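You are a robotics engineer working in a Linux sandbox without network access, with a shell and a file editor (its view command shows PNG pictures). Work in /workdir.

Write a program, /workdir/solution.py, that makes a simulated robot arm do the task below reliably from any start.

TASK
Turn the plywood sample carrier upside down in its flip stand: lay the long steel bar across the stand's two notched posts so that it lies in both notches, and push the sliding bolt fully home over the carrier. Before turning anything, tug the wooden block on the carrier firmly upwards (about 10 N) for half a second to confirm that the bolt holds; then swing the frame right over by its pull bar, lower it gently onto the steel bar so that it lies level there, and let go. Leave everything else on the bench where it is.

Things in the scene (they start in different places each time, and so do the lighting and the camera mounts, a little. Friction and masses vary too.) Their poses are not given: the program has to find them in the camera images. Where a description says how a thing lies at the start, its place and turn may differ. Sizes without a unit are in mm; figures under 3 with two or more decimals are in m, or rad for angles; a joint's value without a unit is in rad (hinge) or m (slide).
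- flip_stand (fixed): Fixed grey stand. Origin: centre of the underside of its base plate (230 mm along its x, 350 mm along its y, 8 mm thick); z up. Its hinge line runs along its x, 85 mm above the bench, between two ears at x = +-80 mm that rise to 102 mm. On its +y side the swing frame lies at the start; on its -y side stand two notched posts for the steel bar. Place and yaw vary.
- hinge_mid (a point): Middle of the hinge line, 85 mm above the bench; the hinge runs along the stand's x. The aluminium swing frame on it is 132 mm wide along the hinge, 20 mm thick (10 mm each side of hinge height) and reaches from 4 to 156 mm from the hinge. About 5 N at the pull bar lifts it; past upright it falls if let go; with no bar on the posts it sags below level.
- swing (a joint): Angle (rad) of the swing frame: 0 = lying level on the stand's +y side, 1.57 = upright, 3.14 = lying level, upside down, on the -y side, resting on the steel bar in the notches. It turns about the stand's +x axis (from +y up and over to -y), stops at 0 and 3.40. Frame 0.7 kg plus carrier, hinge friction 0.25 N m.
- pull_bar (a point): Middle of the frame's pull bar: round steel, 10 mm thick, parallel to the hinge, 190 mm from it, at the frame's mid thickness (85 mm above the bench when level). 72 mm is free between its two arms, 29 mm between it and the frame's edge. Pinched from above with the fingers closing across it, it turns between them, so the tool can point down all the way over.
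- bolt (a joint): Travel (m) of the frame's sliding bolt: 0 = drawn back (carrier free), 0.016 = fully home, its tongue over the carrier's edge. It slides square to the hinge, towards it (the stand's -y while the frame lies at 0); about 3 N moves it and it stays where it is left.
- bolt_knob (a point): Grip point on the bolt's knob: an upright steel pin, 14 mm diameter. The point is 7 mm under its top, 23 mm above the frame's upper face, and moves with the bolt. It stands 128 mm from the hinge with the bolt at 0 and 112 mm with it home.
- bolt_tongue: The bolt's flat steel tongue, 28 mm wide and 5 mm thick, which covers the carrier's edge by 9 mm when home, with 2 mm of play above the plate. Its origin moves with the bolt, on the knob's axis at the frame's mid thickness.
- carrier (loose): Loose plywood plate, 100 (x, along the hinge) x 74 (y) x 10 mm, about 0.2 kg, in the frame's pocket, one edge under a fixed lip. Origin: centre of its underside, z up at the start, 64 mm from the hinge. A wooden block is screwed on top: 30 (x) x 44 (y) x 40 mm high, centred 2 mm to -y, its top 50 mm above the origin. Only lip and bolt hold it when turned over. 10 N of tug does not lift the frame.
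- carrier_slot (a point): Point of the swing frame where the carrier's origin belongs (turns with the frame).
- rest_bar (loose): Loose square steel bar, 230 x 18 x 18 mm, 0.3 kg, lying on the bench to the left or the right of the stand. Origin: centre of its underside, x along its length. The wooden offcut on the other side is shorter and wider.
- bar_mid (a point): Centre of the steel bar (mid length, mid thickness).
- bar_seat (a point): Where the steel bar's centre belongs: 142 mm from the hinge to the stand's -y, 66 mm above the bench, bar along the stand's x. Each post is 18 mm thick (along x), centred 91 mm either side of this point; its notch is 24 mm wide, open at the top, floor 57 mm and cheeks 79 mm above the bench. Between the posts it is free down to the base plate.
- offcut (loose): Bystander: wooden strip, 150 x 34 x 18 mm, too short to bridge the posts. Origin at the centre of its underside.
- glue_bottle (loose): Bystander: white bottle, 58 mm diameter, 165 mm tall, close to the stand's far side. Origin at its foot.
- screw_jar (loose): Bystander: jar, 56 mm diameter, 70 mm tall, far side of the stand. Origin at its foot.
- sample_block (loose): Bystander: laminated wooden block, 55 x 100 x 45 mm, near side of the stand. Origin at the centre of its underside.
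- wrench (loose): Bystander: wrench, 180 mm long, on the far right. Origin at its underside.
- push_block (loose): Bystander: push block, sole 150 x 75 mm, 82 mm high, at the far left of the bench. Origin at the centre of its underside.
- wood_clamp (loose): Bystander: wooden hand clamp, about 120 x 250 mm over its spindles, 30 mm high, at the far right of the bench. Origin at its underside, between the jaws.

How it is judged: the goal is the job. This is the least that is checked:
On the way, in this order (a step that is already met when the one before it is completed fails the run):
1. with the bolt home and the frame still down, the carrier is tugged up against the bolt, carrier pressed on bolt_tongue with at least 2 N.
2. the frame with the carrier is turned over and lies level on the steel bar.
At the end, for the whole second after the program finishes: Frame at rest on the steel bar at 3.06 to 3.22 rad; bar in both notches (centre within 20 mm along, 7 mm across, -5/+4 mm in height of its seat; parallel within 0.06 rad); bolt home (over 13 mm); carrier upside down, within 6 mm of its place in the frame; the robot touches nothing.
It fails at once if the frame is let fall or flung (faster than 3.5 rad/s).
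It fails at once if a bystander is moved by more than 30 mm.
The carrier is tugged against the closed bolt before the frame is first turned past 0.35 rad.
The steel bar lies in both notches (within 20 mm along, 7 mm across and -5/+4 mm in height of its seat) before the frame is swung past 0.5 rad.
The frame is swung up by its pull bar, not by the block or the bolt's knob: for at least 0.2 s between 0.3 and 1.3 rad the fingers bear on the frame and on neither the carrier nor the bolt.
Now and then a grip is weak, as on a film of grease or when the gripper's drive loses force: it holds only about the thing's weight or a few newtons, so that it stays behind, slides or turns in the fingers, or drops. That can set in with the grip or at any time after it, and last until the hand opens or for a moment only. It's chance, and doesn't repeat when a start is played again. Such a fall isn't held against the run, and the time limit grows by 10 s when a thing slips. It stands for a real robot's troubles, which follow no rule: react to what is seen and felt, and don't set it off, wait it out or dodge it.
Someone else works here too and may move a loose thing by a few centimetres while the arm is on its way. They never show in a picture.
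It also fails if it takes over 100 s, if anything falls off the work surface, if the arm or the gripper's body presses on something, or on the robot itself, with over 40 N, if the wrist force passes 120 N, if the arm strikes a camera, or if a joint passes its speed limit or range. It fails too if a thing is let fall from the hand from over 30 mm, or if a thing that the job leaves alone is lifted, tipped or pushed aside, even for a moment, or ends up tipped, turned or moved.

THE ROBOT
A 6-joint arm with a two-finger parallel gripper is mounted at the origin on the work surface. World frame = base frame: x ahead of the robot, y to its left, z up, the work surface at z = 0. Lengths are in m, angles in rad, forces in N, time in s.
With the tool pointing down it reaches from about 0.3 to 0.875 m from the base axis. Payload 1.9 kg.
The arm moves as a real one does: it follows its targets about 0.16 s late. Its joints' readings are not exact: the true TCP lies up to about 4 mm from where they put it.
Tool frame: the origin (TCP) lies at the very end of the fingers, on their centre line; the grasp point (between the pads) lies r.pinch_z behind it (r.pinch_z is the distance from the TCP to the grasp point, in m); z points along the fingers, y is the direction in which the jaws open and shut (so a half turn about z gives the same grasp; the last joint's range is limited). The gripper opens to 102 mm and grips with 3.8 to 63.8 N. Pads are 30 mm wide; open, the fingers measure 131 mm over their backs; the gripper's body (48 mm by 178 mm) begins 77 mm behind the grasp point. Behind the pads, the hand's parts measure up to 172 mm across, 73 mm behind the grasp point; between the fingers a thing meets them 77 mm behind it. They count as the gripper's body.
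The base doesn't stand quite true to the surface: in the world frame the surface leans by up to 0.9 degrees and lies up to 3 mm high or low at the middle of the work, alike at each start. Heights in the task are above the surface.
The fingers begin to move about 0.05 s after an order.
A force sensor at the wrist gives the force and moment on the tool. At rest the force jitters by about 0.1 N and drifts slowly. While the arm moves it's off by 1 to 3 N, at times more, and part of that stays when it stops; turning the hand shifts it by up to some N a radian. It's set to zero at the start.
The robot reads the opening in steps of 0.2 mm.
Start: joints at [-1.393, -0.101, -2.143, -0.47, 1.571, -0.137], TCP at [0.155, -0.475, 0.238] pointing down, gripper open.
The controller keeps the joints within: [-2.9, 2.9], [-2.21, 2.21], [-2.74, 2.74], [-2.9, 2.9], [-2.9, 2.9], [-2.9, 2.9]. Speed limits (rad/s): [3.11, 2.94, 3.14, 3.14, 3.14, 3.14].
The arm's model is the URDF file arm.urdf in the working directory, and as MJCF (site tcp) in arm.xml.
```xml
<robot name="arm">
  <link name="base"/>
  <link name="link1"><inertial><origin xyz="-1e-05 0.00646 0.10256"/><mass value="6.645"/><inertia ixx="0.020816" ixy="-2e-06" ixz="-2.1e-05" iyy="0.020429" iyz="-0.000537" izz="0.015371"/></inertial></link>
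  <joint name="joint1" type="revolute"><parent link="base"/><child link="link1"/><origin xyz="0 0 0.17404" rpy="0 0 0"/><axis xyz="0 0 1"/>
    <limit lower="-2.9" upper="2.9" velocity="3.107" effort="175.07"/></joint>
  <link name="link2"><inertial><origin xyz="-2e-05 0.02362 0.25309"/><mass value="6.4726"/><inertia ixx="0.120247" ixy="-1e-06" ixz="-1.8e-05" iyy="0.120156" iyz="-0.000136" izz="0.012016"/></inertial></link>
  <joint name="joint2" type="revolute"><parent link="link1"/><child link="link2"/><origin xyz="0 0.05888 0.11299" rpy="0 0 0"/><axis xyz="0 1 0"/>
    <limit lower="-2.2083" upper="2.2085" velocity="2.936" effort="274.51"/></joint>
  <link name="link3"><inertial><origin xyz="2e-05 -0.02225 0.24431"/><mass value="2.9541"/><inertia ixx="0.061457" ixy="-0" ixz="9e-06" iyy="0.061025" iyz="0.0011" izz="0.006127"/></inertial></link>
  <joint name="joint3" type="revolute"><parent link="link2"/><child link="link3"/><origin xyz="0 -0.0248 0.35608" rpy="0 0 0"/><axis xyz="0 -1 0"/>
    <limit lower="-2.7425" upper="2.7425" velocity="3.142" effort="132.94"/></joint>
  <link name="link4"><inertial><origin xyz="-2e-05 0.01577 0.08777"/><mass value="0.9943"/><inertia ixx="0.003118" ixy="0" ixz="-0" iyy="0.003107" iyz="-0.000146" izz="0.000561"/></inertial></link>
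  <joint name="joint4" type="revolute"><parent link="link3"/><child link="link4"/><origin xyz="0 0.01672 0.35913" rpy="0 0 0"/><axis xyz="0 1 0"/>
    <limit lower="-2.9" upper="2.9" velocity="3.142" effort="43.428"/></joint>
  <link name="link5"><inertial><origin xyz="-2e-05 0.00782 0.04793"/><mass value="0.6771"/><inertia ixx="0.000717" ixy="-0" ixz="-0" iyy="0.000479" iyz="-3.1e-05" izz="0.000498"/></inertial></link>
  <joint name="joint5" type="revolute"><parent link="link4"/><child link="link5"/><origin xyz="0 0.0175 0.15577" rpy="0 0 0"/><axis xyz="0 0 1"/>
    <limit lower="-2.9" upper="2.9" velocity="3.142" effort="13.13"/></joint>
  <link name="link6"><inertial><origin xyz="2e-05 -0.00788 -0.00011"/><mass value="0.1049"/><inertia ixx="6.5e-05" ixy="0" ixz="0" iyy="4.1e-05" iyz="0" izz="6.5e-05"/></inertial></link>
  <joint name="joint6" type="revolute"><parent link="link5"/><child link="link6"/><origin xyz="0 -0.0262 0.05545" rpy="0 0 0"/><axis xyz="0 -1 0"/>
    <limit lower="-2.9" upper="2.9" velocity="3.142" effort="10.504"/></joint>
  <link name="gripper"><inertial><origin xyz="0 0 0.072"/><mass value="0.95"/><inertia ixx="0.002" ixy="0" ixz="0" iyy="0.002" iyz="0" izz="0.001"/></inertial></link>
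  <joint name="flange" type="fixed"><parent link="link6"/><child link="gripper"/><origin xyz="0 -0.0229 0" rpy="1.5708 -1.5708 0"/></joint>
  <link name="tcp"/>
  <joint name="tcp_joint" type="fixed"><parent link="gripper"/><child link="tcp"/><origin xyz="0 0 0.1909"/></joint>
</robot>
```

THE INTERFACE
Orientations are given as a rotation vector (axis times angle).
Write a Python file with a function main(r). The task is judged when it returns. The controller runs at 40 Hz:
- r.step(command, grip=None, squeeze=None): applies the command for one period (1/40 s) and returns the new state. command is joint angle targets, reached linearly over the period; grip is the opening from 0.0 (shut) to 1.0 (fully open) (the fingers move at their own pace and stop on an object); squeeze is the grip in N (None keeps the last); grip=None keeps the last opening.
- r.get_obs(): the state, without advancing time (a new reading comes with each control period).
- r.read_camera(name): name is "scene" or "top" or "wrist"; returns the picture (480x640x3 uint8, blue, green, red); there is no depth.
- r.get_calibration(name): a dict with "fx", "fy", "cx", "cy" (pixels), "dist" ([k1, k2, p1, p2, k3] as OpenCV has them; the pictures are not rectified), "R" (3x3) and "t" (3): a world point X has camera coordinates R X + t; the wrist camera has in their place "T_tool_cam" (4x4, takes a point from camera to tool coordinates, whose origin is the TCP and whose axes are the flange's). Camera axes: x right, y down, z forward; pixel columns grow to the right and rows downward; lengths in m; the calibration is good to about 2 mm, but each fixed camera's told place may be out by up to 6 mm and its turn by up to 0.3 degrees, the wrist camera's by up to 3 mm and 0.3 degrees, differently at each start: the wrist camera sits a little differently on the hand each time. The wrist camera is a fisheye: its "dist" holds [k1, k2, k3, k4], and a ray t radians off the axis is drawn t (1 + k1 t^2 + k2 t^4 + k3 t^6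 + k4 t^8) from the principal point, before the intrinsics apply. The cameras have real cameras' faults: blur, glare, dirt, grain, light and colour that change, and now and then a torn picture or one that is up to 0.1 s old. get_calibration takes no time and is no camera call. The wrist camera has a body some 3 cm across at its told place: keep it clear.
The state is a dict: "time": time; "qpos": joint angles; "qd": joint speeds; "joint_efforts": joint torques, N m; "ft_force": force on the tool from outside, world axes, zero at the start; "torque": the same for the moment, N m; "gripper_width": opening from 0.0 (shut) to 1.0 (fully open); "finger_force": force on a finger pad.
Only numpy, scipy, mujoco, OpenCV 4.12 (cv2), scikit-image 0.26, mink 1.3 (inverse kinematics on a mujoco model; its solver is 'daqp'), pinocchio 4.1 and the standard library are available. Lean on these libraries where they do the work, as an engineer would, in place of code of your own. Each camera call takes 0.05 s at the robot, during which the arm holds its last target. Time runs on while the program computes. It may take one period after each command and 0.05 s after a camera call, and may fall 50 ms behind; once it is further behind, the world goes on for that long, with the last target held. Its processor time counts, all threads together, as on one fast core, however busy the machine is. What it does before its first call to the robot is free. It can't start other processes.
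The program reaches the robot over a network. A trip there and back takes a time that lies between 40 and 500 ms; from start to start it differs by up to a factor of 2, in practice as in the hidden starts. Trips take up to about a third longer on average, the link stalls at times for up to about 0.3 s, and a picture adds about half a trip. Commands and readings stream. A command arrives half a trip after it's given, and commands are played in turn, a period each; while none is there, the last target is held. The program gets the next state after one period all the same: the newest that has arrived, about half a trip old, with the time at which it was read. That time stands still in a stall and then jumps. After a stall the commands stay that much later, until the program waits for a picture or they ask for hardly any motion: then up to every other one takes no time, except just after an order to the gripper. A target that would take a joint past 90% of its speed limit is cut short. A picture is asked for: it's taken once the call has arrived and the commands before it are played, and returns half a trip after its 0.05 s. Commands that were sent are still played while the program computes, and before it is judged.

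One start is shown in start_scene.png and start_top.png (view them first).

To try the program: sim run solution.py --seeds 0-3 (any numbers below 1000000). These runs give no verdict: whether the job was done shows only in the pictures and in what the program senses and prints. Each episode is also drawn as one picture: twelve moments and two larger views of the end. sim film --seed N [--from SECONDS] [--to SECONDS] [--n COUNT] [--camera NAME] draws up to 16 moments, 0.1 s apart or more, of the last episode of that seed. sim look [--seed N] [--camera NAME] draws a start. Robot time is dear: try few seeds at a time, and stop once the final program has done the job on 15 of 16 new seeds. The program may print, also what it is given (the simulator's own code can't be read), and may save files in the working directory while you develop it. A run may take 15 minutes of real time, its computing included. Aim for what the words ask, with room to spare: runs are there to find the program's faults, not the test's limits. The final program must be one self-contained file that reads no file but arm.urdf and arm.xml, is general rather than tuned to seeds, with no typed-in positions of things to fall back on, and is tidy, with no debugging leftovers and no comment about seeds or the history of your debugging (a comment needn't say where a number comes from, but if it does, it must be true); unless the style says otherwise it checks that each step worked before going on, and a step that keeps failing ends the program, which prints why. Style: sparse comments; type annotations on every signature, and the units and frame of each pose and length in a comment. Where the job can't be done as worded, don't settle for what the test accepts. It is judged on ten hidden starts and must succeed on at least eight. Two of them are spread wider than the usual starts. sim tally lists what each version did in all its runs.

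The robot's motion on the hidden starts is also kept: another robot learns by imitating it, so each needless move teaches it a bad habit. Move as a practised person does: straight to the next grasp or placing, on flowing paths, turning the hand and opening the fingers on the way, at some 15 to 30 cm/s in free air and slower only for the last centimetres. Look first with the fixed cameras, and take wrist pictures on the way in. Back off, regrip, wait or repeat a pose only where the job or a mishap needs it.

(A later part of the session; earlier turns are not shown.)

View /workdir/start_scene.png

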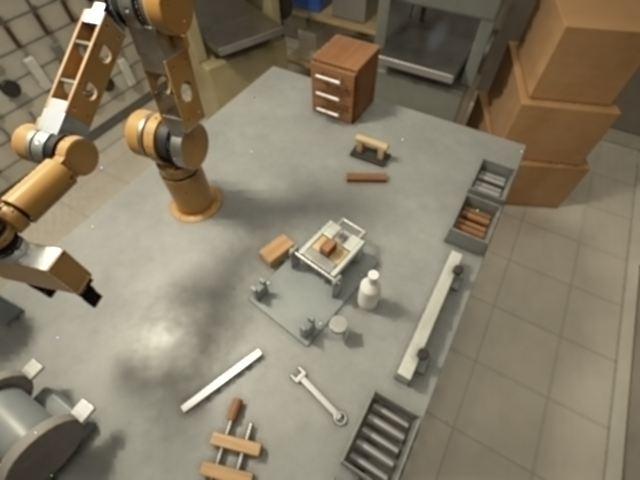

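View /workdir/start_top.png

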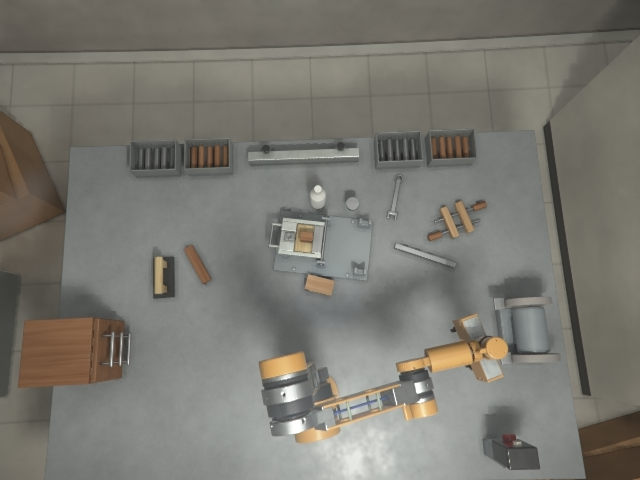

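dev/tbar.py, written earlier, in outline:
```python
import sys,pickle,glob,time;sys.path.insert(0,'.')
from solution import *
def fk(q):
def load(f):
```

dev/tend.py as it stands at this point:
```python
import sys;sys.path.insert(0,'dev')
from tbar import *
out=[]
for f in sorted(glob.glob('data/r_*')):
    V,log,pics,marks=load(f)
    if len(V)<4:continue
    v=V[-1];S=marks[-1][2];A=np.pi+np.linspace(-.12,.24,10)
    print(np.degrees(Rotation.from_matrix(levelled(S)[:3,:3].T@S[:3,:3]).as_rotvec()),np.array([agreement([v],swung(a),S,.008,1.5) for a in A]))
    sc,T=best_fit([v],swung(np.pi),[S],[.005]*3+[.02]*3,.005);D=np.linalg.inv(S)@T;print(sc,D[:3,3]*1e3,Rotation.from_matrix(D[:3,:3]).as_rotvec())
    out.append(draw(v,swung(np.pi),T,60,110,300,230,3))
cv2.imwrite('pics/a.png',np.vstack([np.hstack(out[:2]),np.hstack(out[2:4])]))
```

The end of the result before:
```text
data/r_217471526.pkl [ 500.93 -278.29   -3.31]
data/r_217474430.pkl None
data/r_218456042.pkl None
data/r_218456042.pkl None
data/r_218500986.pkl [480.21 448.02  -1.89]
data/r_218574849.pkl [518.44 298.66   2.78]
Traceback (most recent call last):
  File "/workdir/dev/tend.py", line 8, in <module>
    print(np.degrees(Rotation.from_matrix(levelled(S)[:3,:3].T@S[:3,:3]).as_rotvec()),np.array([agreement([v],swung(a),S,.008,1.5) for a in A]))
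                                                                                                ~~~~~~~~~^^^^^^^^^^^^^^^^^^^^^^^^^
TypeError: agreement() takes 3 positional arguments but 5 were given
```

```bash
cd /workdir; cat > dev/tend.py <<'E'
import sys;sys.path.insert(0,'dev')
from tbar import *
for f in sorted(glob.glob('data/r_*')):
    V,log,pics,marks=load(f)
    if len(V)<4:continue
    S=marks[-1][2]
    print([np.array(measure_swing(V[-1],S,[a])) for a in (np.pi,3.4,0,1.5)],'| down:',[np.array(measure_swing(V[1],S,[a])) for a in (0,np.pi,1.2)])
E
python3 dev/tend.py; sim run dev/t.py --seeds 3-4; sim run dev/t.py --seeds 67
```

```text
[array([0.56, 3.13]), array([0.35, 3.31]), array([0.23, 0.02]), array([0.24, 1.5 ])] | down: [array([0.57, 0.  ]), array([0.21, 3.15]), array([0.37, 1.2 ])]
[array([0.72, 3.14]), array([0.57, 3.36]), array([ 0.3, -0. ]), array([0.21, 1.52])] | down: [array([ 0.69, -0.  ]), array([0.18, 3.17]), array([0.39, 1.24])]
[array([0.72, 3.16]), array([0.6 , 3.32]), array([0.3 , 0.01]), array([0.23, 1.54])] | down: [array([ 0.64, -0.  ]), array([0.25, 3.13]), array([0.36, 1.24])]
[array([0.68, 3.15]), array([0.48, 3.34]), array([ 0.27, -0.  ]), array([0.24, 1.5 ])] | down: [array([ 0.65, -0.01]), array([0.23, 3.11]), array([0.33, 1.19])]
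seed 3: ran (34.38 s, 0.99 s of it while the program computed)
  peaks (forces smoothed over 0.04 s; joint_speed as a share of its limit): {'wrist_N': 21.78, 'joint_speed': 0.25}; upsets: ['rest_bar was moved 25 mm at 4.9 s']
  printed:
    0.0 survey -> [520.  472.    0.  171.9   0. ] tip[-172.9 -524.8  238.1] |F|0 0.87
    6.5 approach_bar -> [508.5 509.6  -1.8  -7.3   0. ] tip[-158.6  480.2  109.7] |F|3 0.69
    8.4 pick_bar -> True tip[-125.9  520.6    4. ] |F|3 shift -0.000 lean 0.00 
    12.9 sight_stand -> None tip[  -4.3 -148.6  128.6] |F|4 0.72
    14.7 carry_bar -> None tip[   1.6 -142.3   63.6] |F|16 
    17.1 sight_stand -> None tip[-21.6 120.6 154.6] |F|4 0.74
    19.2 push_bolt -> True tip[  0.1 110.8 109.1] |F|22 
    24.2 tug -> 0.001 tip[ -0.1  62.  114.3] |F|10 pull [8.1 8.2 8.5 8.6 8.9 9.3 9.2 9.3 9.4] 
    31.6 swing -> True tip[   0.1 -190.7   66.2] |F|22 
    33.0 sight_swing -> 3.145 tip[  -2.  -190.7  149.9] |F|2 0.75 0.75
    Done: the frame lies upside down on the steel bar.
    data/r_218985454.pkl
seed 4: ran (30.32 s, 0.97 s of it while the program computed)
  peaks (forces smoothed over 0.04 s; joint_speed as a share of its limit): {'wrist_N': 23.53, 'joint_speed': 0.28}
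  printed:
    0.0 survey -> [ 556.  -416.     0.   120.3    0. ] tip[-132.6 -637.9  238.1] |F|0 0.88
    3.8 approach_bar -> [ 568.9 -414.8   -0.   -58.6    0. ] tip[ 192.3 -426.3  108.8] |F|2 0.85
    5.9 pick_bar -> True tip[ 245.1 -457.8    5.8] |F|4 shift -0.000 lean 0.00 
    9.0 sight_stand -> None tip[  -8.8 -150.8  122.2] |F|4 0.72
    10.5 carry_bar -> None tip[   1.1 -141.9   65. ] |F|11 
    12.8 sight_stand -> None tip[-20.2 121.2 157.8] |F|4 0.71
    14.8 push_bolt -> True tip[  0.1 110.8 109.8] |F|18 
    20.2 tug -> -0.007 tip[ -0.1  62.  114.9] |F|10 pull [8.4 8.5 8.6 8.7 9.  9.  9.5 9.4 9.6] 
    27.6 swing -> True tip[  -0.5 -190.5   66.2] |F|24 
    29.0 sight_swing -> 3.145 tip[  -2.7 -190.7  148.8] |F|2 0.81 0.81
    Done: the frame lies upside down on the steel bar.
    data/r_218984299.pkl
seed 3 drawn, picture: /workdir/pics/film_9_3.png
seed 4 drawn, picture: /workdir/pics/film_9_4.png
2 run
seed 67: ran (32.63 s, 1.04 s of it while the program computed)
  peaks (forces smoothed over 0.04 s; joint_speed as a share of its limit): {'wrist_N': 22.33, 'joint_speed': 0.32}
  printed:
    0.0 survey -> [364.  336.    0.   13.8   0. ] tip[-328.1 -549.5  238.1] |F|0 0.87
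    5.9 approach_bar -> [361.9 333.3  -1.8  13.6   0. ] tip[-136.8  235.   109.8] |F|4 0.87 0.72
    8.1 pick_bar -> True tip[-84.  243.8   6.5] |F|3 shift -0.000 lean -0.10 
    11.5 sight_stand -> None tip[   2.6 -143.1  128.7] |F|4 0.71
    13.3 carry_bar -> None tip[   0.8 -142.1   63.8] |F|5 
    15.6 sight_stand -> None tip[-21.2 120.5 155.1] |F|3 0.75
    17.7 push_bolt -> True tip[  0.2 111.4 108.9] |F|23 
    22.5 tug -> 0.004 tip[ -0.1  62.  114.3] |F|10 pull [8.8 8.4 8.5 8.5 9.4 9.3 9.4 9.3 9.6] 
    29.9 swing -> True tip[   0.9 -190.    67. ] |F|20 
    31.3 sight_swing -> 3.154 tip[  -1.3 -190.   149.3] |F|2 0.68 0.68
    Done: the frame lies upside down on the steel bar.
    data/r_219024937.pkl
seed 67 drawn, picture: /workdir/pics/film_10_67.png
1 run
```

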